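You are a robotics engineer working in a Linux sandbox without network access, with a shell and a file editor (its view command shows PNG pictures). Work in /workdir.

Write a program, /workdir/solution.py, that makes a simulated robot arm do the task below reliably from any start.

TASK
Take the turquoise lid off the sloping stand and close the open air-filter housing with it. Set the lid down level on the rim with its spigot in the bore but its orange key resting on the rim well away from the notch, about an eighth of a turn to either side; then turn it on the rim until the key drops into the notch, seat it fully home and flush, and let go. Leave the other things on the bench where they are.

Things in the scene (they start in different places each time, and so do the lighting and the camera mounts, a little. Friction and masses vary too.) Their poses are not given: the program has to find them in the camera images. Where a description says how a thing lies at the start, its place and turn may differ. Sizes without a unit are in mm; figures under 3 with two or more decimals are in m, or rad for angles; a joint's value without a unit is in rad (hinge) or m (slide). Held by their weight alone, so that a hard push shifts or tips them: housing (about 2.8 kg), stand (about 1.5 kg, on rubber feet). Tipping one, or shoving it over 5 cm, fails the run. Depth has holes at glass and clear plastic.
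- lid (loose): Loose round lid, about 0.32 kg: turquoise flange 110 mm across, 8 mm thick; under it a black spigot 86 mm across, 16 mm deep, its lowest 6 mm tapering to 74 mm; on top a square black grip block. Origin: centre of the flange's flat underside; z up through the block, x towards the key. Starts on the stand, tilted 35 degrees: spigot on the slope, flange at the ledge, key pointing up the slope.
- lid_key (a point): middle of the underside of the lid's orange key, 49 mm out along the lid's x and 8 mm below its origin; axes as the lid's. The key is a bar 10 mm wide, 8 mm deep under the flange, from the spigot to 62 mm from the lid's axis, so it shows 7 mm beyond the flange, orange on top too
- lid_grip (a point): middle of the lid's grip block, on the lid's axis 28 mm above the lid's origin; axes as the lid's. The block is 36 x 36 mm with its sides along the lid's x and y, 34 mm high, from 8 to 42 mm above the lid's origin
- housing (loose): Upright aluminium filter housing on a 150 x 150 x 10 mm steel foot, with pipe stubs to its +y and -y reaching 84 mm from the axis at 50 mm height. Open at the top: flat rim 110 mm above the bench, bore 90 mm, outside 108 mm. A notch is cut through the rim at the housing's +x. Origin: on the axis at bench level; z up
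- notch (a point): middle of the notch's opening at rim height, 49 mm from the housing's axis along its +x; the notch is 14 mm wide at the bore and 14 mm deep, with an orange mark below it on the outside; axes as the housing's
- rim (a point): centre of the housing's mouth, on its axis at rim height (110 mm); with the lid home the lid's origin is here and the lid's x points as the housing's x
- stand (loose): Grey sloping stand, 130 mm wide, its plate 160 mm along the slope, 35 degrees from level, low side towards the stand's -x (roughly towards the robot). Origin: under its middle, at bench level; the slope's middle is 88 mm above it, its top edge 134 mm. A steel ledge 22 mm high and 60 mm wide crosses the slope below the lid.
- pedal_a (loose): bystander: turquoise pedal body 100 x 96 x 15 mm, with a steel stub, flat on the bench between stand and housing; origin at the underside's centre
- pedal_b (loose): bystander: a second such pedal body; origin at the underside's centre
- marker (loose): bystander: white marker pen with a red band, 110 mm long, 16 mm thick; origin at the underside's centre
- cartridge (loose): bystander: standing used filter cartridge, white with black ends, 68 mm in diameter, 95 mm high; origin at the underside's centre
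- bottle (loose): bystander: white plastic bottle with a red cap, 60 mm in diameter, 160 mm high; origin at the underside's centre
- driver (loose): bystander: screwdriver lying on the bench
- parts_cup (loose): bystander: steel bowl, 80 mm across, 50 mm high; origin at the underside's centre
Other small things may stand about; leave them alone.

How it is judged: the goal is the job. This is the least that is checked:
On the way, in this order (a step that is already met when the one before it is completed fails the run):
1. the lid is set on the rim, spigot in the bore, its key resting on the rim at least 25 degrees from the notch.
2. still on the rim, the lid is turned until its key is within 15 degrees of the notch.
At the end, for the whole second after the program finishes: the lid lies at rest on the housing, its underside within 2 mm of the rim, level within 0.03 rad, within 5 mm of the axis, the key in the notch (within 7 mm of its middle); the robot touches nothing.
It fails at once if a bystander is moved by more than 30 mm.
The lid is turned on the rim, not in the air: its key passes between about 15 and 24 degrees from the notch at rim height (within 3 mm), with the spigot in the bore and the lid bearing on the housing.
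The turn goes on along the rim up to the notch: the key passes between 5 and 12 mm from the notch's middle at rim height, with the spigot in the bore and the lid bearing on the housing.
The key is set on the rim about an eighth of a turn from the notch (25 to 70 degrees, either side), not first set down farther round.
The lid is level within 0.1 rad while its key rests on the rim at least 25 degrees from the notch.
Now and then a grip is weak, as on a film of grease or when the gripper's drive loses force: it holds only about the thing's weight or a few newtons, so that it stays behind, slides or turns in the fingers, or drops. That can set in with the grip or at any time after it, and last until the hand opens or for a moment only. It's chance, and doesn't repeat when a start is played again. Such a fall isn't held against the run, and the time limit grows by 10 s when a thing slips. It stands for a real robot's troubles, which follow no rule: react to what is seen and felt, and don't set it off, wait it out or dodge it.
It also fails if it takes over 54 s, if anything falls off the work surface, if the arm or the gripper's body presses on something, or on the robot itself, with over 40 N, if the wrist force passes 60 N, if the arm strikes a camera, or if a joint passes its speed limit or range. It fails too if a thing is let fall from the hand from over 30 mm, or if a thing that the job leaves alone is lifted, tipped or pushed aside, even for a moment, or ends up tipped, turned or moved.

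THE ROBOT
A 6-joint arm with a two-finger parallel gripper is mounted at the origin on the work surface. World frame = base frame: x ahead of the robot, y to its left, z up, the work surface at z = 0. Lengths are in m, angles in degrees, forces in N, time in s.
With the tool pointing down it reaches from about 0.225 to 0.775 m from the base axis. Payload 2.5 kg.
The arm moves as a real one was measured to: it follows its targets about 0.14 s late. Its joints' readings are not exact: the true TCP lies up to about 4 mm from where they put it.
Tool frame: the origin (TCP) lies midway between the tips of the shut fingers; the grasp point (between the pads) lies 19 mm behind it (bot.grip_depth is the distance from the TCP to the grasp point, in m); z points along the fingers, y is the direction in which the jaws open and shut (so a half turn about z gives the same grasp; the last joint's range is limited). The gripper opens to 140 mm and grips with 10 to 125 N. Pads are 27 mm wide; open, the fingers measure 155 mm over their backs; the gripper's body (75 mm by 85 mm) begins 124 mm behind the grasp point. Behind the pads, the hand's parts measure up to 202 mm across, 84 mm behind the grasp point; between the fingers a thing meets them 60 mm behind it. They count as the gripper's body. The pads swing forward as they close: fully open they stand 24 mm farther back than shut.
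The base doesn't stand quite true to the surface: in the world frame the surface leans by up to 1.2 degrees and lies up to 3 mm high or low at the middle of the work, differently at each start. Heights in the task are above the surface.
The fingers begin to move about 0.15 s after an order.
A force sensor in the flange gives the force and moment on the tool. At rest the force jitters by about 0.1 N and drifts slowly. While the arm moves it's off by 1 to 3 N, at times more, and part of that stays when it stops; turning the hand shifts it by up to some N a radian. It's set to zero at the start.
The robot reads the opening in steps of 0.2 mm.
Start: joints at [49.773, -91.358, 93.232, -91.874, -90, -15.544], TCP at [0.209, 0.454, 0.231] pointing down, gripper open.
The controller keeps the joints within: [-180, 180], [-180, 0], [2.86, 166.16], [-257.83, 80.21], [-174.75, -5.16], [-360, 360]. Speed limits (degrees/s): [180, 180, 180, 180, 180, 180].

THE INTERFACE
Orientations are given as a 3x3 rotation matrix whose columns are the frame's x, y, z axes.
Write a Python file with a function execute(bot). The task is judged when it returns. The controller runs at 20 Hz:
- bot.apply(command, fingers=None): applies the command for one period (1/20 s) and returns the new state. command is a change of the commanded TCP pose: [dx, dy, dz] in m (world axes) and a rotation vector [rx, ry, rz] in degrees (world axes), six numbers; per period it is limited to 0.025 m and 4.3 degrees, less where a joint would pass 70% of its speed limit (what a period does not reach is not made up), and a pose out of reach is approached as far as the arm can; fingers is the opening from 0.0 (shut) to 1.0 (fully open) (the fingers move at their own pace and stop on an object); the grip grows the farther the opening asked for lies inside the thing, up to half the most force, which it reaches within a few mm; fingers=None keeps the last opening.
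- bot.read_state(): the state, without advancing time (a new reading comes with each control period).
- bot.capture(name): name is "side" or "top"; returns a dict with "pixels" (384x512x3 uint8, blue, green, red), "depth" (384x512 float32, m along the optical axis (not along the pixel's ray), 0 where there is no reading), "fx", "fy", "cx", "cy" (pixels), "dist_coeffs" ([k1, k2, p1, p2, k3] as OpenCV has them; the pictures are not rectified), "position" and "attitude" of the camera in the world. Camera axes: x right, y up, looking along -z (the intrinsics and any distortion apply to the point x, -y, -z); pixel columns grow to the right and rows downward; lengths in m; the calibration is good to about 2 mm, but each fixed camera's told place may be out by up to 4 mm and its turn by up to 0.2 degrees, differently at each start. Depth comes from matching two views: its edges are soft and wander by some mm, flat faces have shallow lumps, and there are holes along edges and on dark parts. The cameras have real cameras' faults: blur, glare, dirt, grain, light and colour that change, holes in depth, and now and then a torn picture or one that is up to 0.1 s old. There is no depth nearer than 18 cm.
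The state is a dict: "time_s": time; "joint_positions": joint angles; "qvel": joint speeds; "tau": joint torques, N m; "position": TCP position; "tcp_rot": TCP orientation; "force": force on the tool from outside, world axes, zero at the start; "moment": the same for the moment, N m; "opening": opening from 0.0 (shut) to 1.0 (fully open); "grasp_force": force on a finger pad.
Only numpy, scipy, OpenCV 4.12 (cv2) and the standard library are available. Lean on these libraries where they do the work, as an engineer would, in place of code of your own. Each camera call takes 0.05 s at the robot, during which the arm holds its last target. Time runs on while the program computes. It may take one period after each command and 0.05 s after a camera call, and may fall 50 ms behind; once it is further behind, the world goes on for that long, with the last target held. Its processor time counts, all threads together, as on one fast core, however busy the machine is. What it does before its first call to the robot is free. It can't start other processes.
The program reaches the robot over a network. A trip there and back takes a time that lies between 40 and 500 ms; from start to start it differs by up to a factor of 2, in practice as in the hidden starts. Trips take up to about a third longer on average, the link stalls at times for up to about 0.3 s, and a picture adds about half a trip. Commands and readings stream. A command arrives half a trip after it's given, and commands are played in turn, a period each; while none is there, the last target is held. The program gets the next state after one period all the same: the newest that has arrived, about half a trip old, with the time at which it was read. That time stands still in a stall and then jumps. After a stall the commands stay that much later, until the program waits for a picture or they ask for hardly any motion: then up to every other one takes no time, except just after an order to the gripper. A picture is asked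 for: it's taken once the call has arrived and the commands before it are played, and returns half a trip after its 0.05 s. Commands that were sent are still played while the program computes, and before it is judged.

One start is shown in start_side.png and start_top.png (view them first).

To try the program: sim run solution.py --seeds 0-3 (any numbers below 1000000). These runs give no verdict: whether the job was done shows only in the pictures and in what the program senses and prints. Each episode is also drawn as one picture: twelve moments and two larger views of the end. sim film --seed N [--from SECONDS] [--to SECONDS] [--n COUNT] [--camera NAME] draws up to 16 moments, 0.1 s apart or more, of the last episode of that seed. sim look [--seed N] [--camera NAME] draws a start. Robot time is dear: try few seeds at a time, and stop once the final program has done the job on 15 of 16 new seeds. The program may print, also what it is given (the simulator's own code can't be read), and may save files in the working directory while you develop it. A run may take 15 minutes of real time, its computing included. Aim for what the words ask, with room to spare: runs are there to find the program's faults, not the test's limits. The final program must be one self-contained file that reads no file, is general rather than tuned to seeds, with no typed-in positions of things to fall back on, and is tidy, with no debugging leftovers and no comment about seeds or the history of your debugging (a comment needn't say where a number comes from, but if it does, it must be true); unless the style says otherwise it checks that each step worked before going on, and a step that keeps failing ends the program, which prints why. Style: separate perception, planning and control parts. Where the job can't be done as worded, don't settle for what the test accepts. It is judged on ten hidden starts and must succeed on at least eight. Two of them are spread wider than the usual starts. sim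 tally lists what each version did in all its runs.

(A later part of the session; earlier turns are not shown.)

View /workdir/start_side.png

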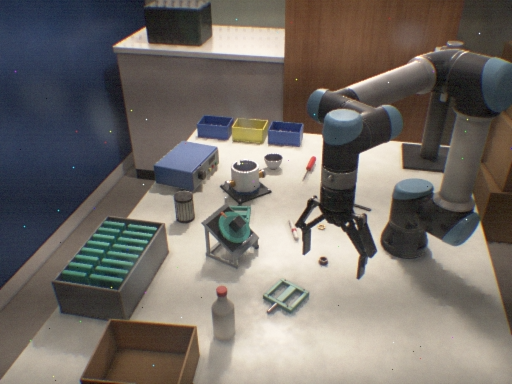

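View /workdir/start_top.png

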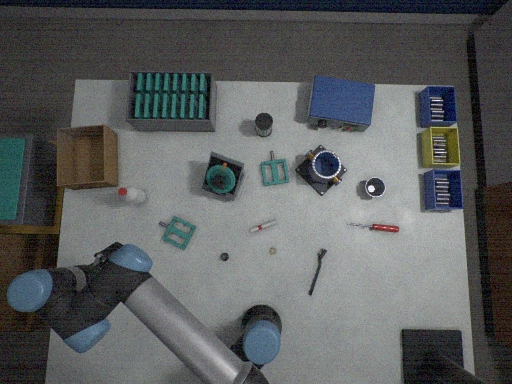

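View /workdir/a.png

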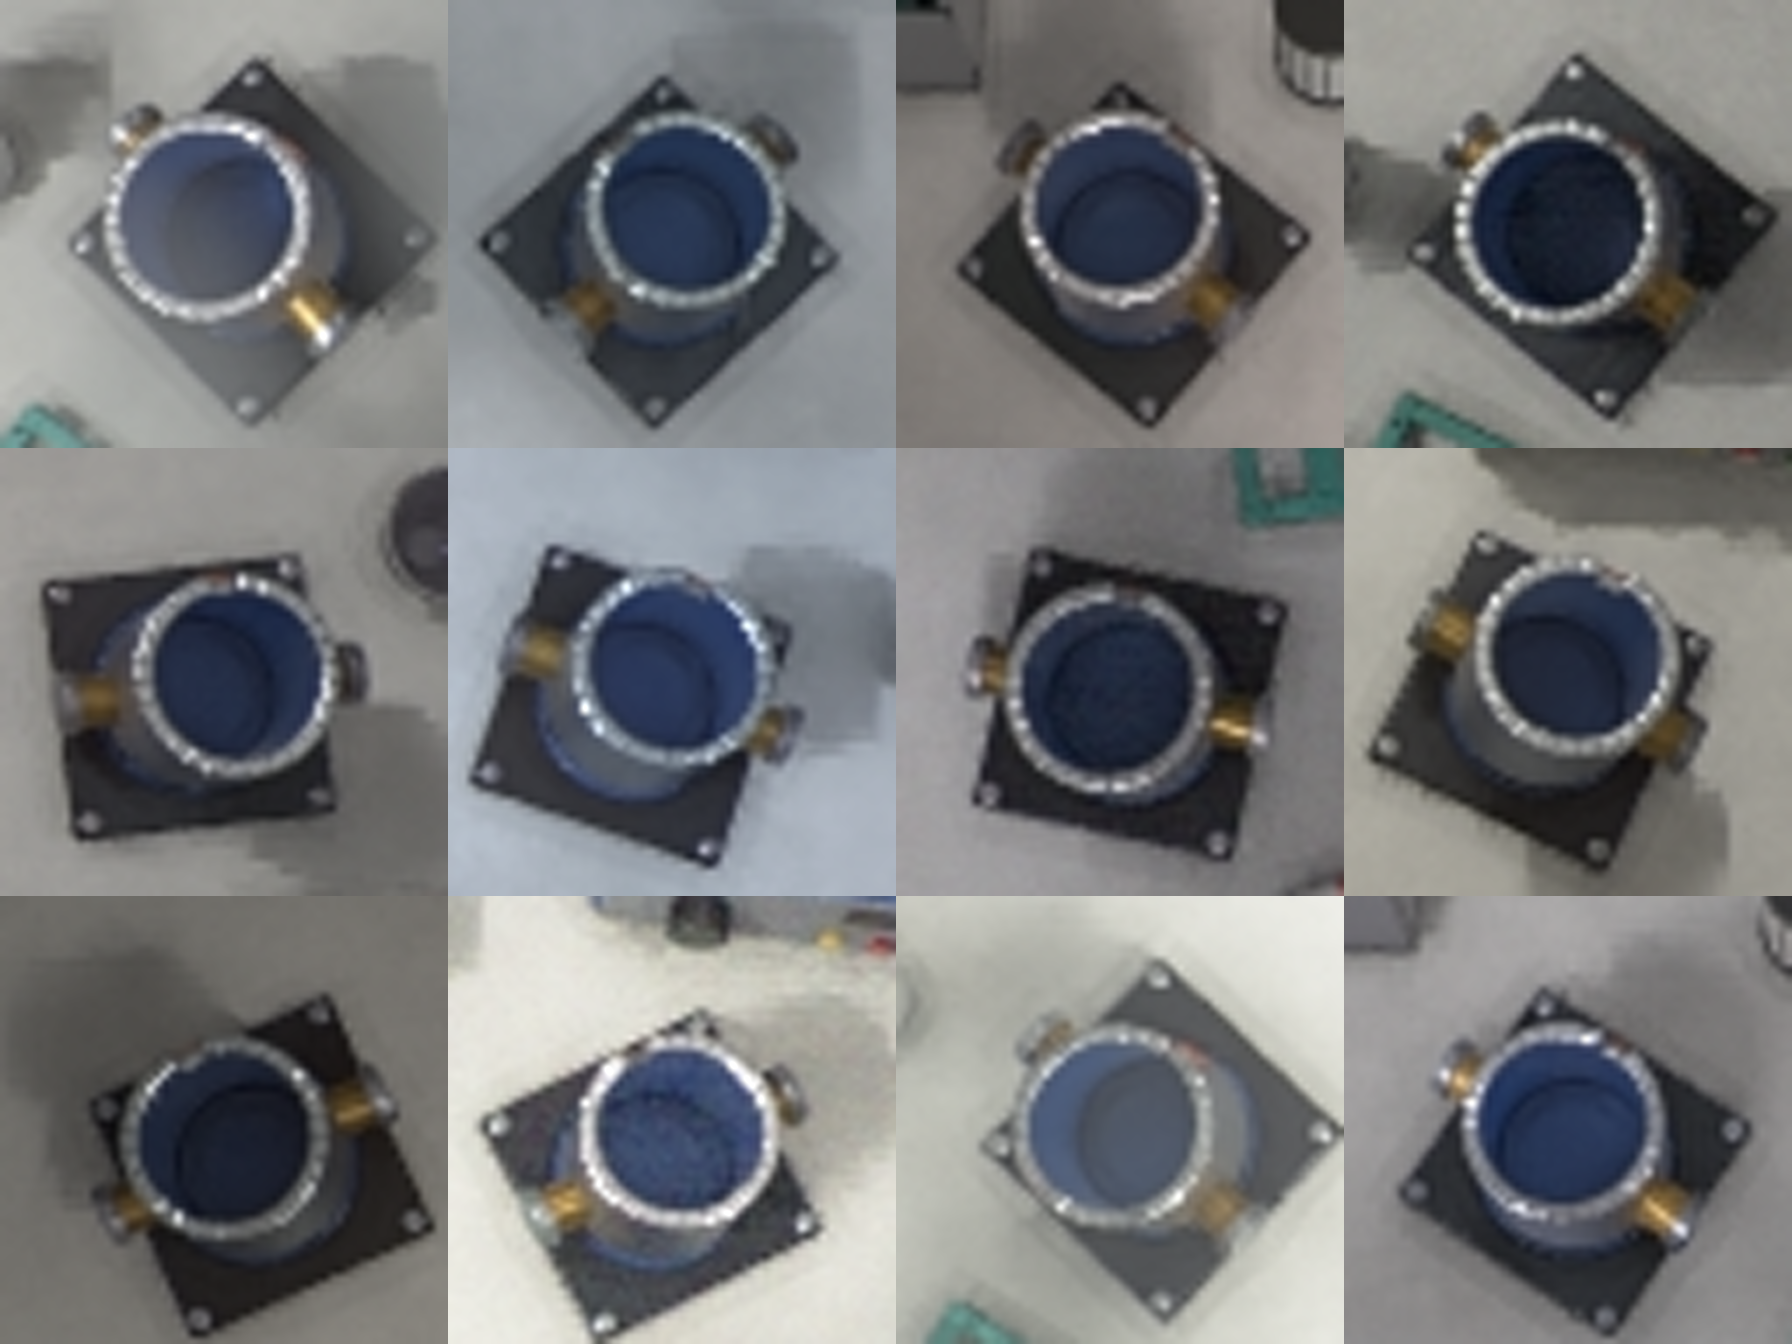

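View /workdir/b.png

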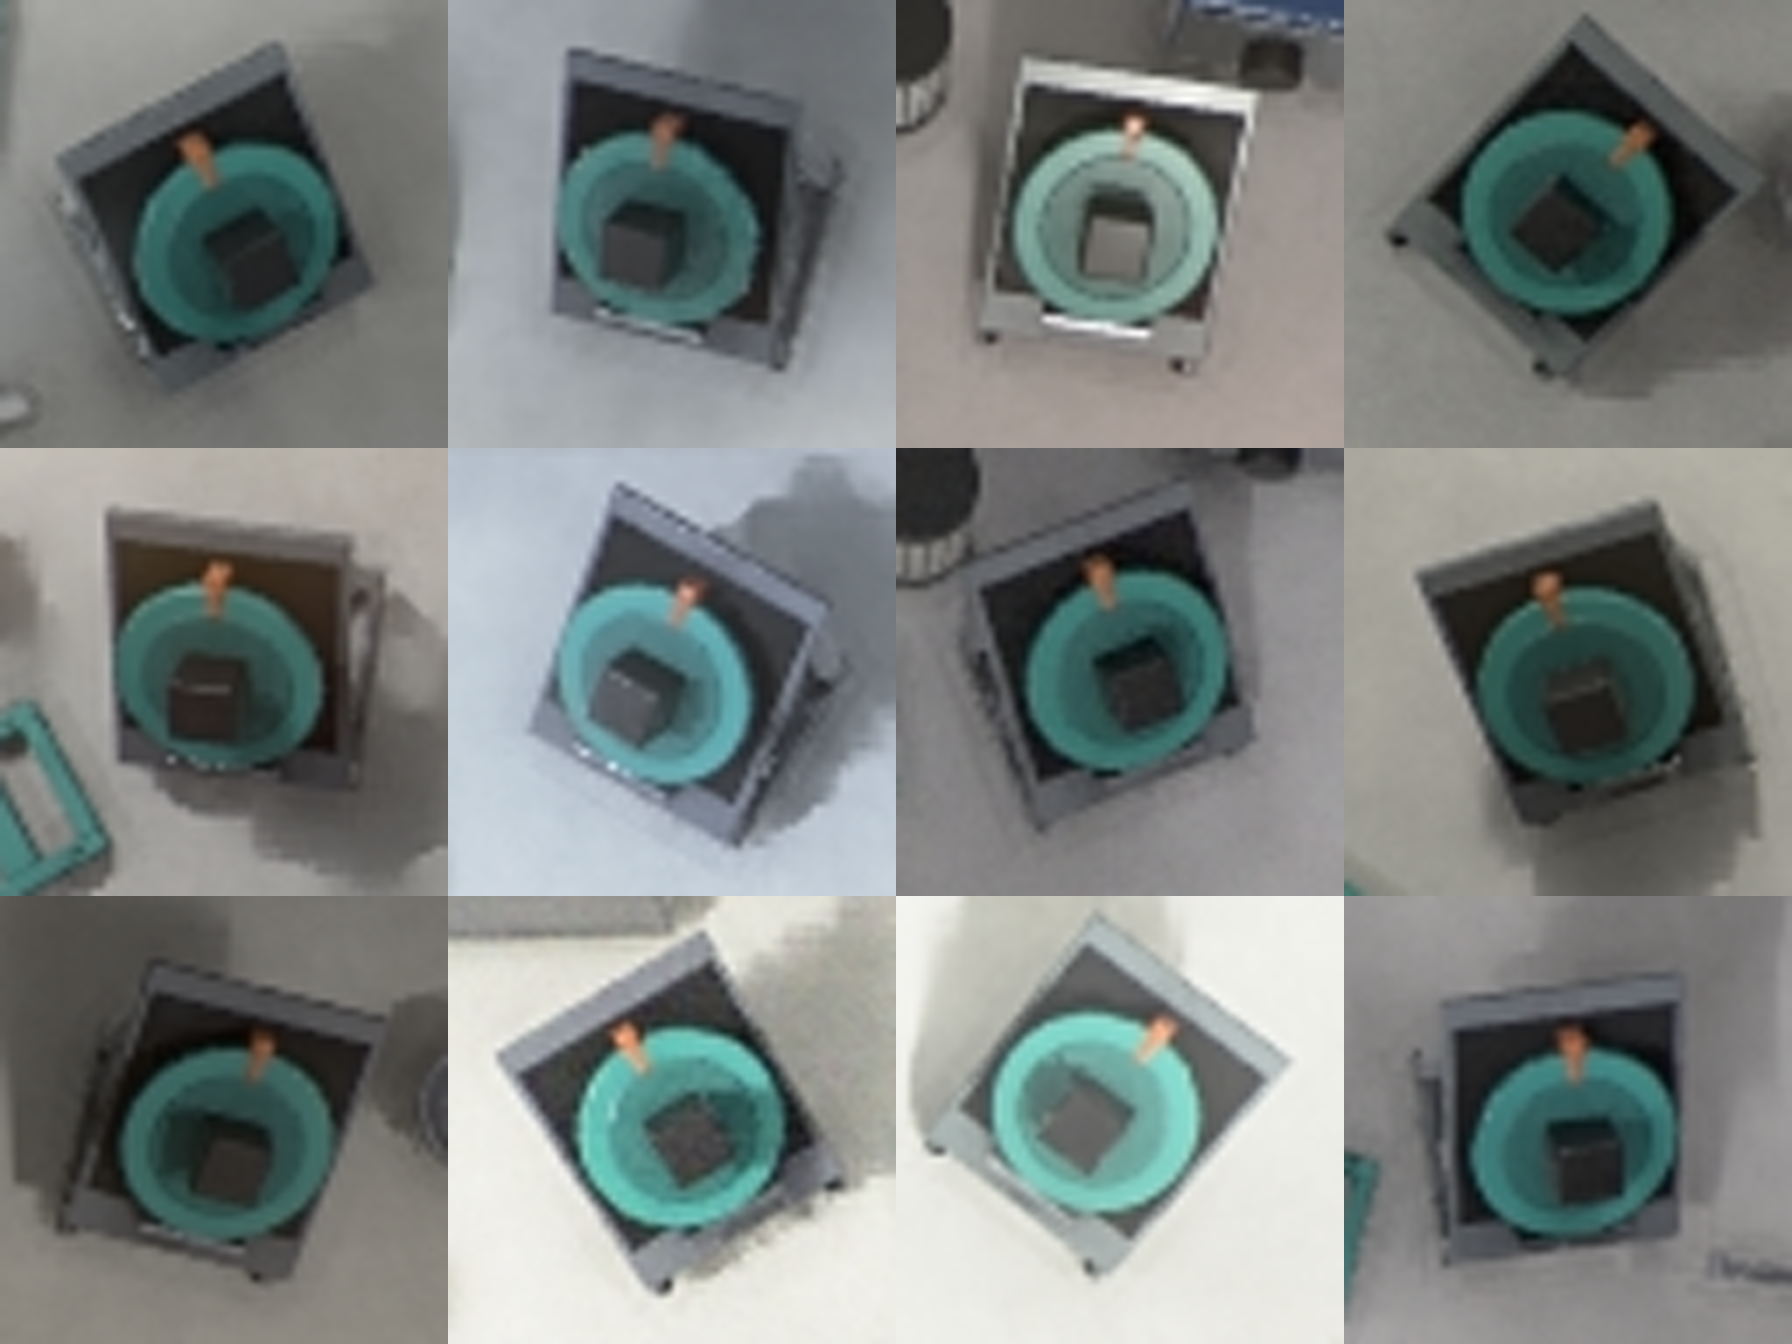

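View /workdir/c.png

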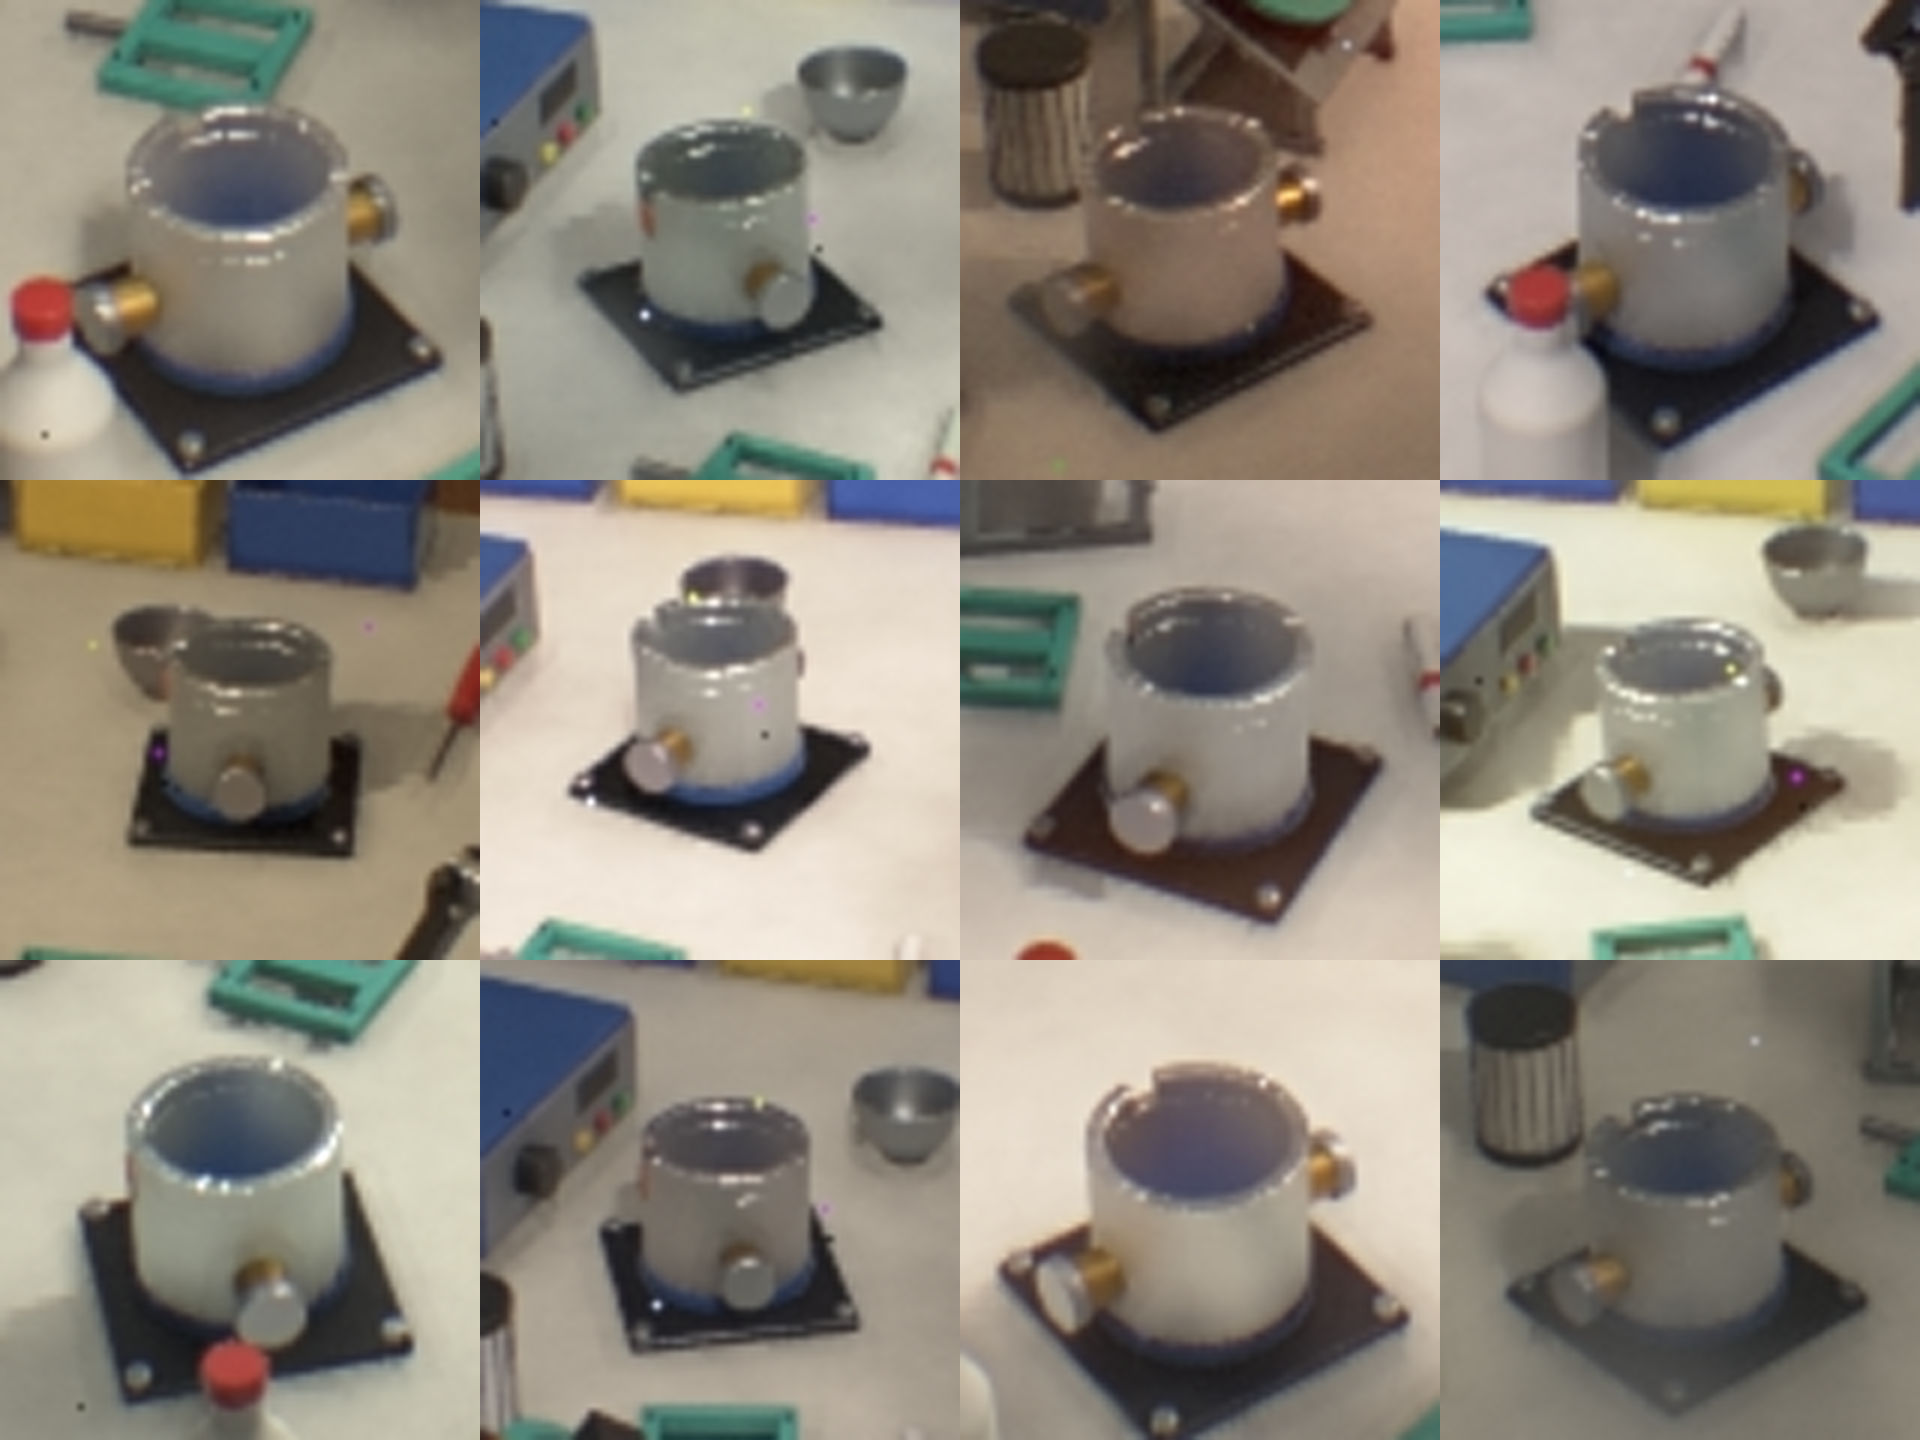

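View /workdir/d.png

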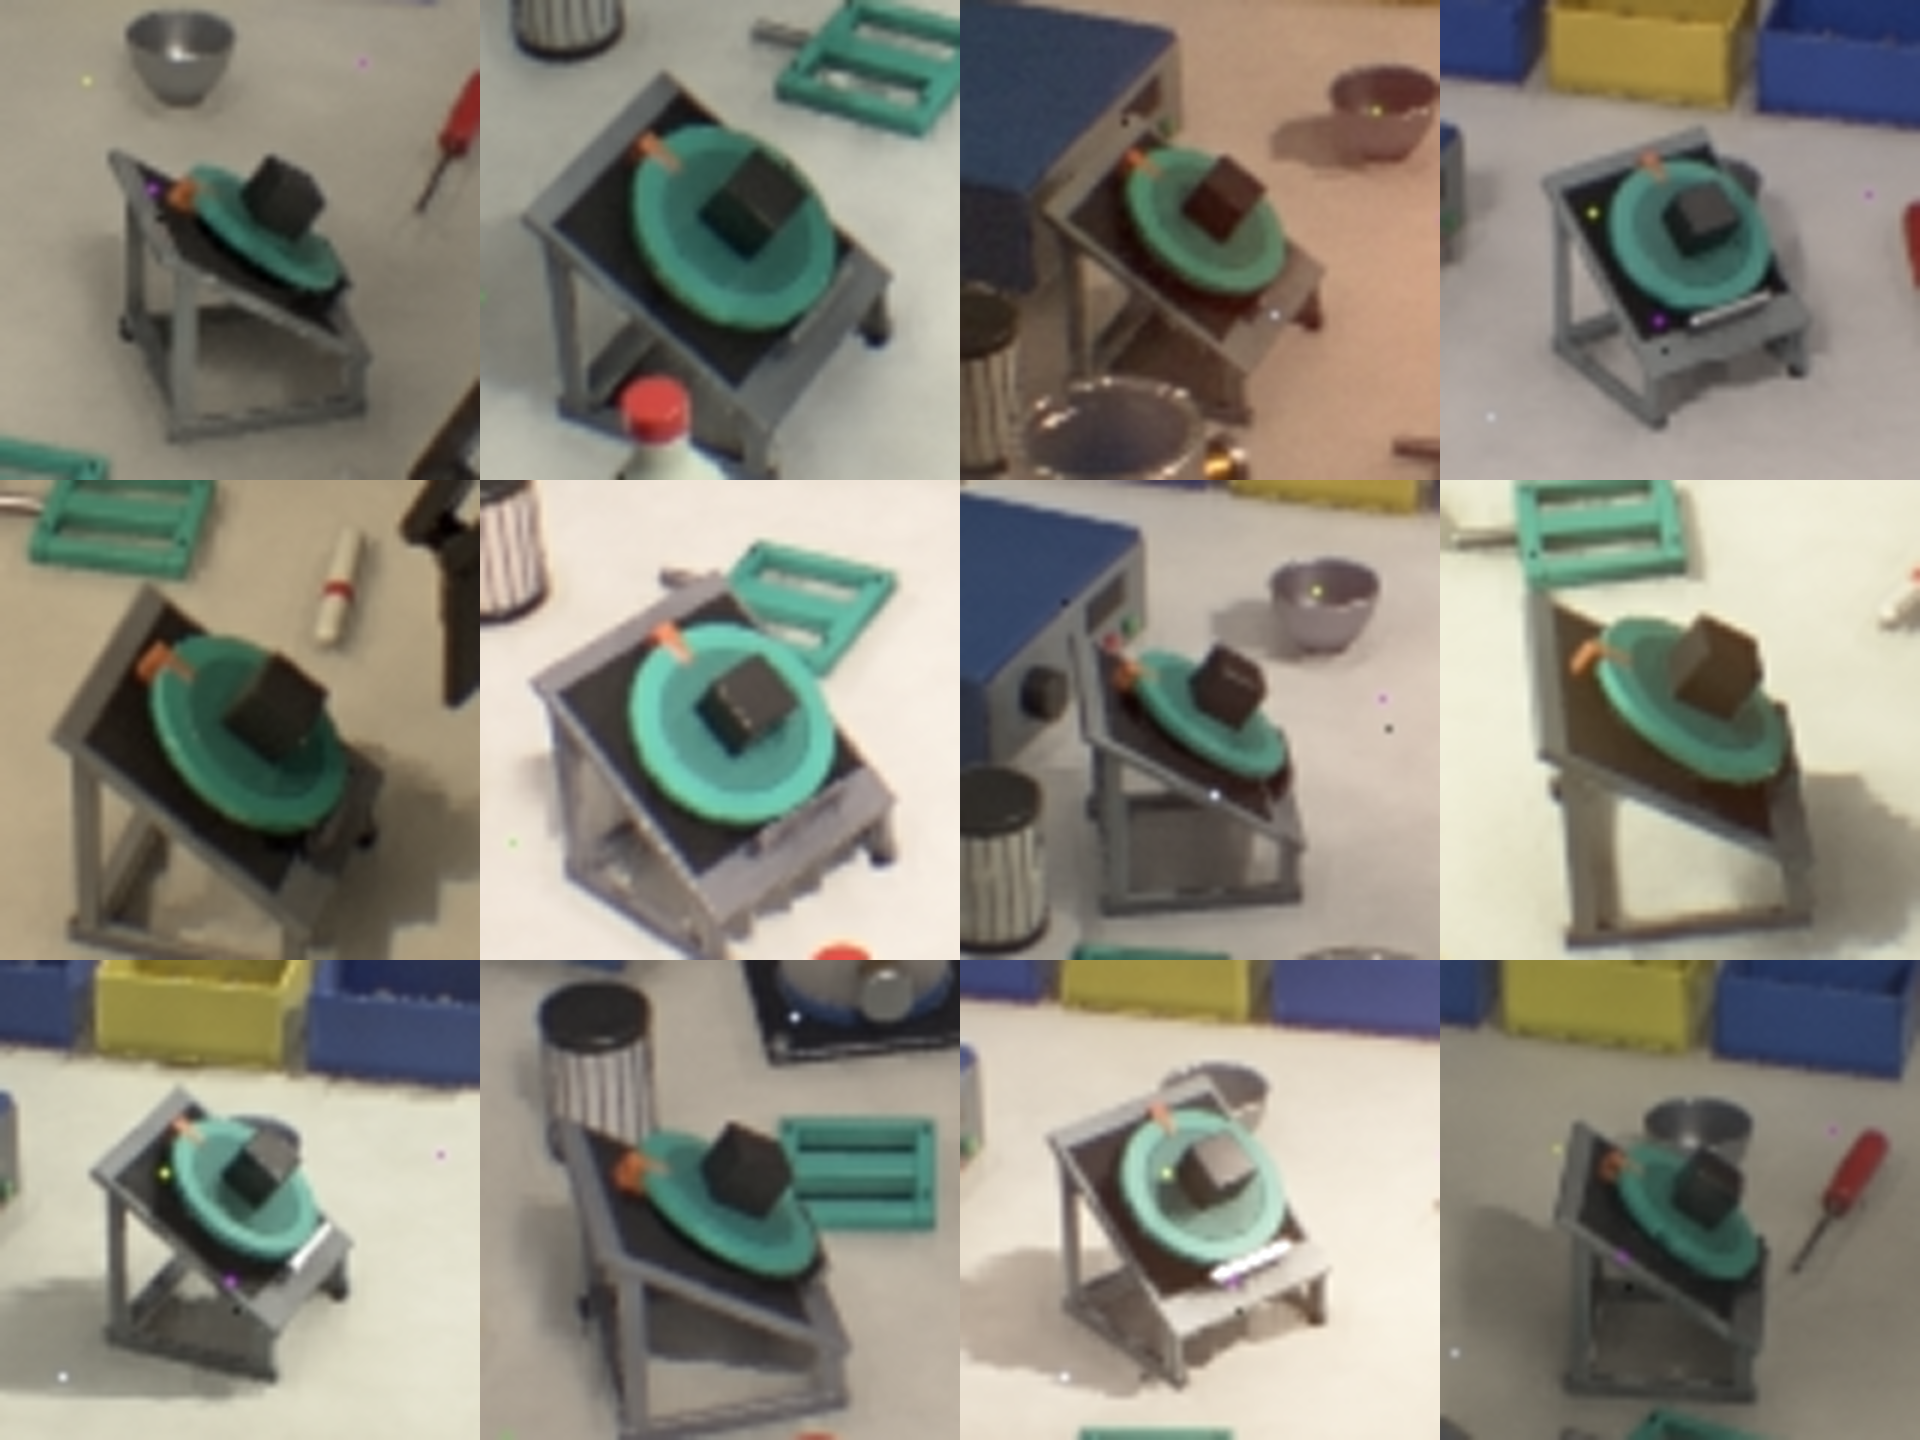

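```bash
cd /workdir; cat > v2.py <<'E'
exec(open('v.py').read().split("def m(")[0])
def cloud(f,d):
    v,u=np.mgrid[:384,:512]
    K=np.array([[f['fx'],0,f['cx']],[0,f['fy'],f['cy']],[0,0,1]])
    n=cv2.undistortPoints(np.stack([u,v],-1).reshape(-1,1,2).astype(np.float32),K,f['dist_coeffs']).reshape(384,512,2)
    p=np.stack([n[...,0]*d,-n[...,1]*d,-d],-1)
    return p@f['attitude'].T+f['position']
def m(n,C,name,r=32,s=7):
  ims=[]
  for k in range(12):
    ds=np.array([f['depth'] for f in D[k][n]]); ds[ds==0]=np.nan
    d=np.nanmedian(ds,0); P=cloud(D[k][n][0],d)
    im=cv2.applyColorMap(np.clip((np.nan_to_num(P[...,2])+.02)/.18*255,0,255).astype(np.uint8),cv2.COLORMAP_TURBO); im[np.isnan(d)]=0
    x,y=C[k]; ims.append(cv2.resize(im[y-r:y+r,x-r:x+r],None,fx=s,fy=s,interpolation=cv2.INTER_NEAREST))
    ok=(abs(P[...,2])<.025)&(P[...,0]>.15)&(P[...,0]<.7)&(abs(P[...,1])<.5)
    Q=P[ok]
    for t in(.01,.006,.004):
        A=np.c_[Q[:,0]-.5,Q[:,1],np.ones(len(Q))]; c=np.linalg.lstsq(A,Q[:,2],rcond=None)[0]; e=Q[:,2]-A@c; Q=Q[abs(e)<t]
    if name in 'ac.png a.png':print(n,k,np.degrees(c[:2]).round(2),(c[2]*1e3).round(1),(e.std()*1e3).round(2),'temporal',np.nanmedian(np.nanstd(ds,0)[ok])*1e3)
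  cv2.imwrite(name,np.vstack([np.hstack(ims[i*4:i*4+4]) for i in range(3)]))
import warnings; warnings.simplefilter('ignore')
m('top',Ht,'a.png');m('top',Lt,'b.png');m('side',Hs,'c.png')
E
python3 v2.py
```

View /workdir/a.png

View /workdir/b.png

```text
top 0 [-0.04  0.72] 1.3 1.66 temporal 1.9115862
top 1 [-1.03  0.16] 1.8 1.7 temporal 1.9689126
top 2 [-0.77 -0.24] 3.0 1.54 temporal 2.1914103
top 3 [0.34 0.8 ] 0.5 1.57 temporal 2.198724
top 4 [1.12 0.23] 4.2 1.54 temporal 2.1847556
top 5 [-0.03  1.  ] -2.2 1.54 temporal 2.1674159
top 6 [-0.81 -0.01] 5.8 1.52 temporal 2.149553
top 7 [0.66 0.88] 1.5 1.48 temporal 2.1405518
top 8 [-0.4  -0.08] 1.1 1.55 temporal 2.1645637
top 9 [-0.75 -0.4 ] 0.1 1.55 temporal 2.1918378
top 10 [ 0.3  -0.42] -0.9 1.55 temporal 2.2094288
top 11 [-0.84  0.57] -0.3 1.55 temporal 2.2199404
side 0 [-0.16  0.75] -3.3 2.23 temporal 3.5384228
side 1 [-1.03 -0.12] -1.2 2.28 temporal 3.523516
side 2 [-0.82 -0.1 ] -0.7 2.07 temporal 3.9061592
side 3 [0.3  0.87] -2.0 2.12 temporal 4.0154285
side 4 [1.1  0.11] 3.2 2.07 temporal 3.9708185
side 5 [0.03 1.09] -0.6 2.13 temporal 3.9145076
side 6 [-0.66  0.19] 5.5 2.04 temporal 3.8424501
side 7 [0.56 0.94] 1.0 2.1 temporal 3.9200234
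side 8 [-0.54 -0.19] 2.9 2.13 temporal 3.9751403
side 9 [-0.89 -0.18] -9.8 2.09 temporal 4.0218744
side 10 [ 0.3  -0.25] -0.7 2.25 temporal 3.9513428
side 11 [-0.91  0.53] -3.5 2.13 temporal 4.0349145
```

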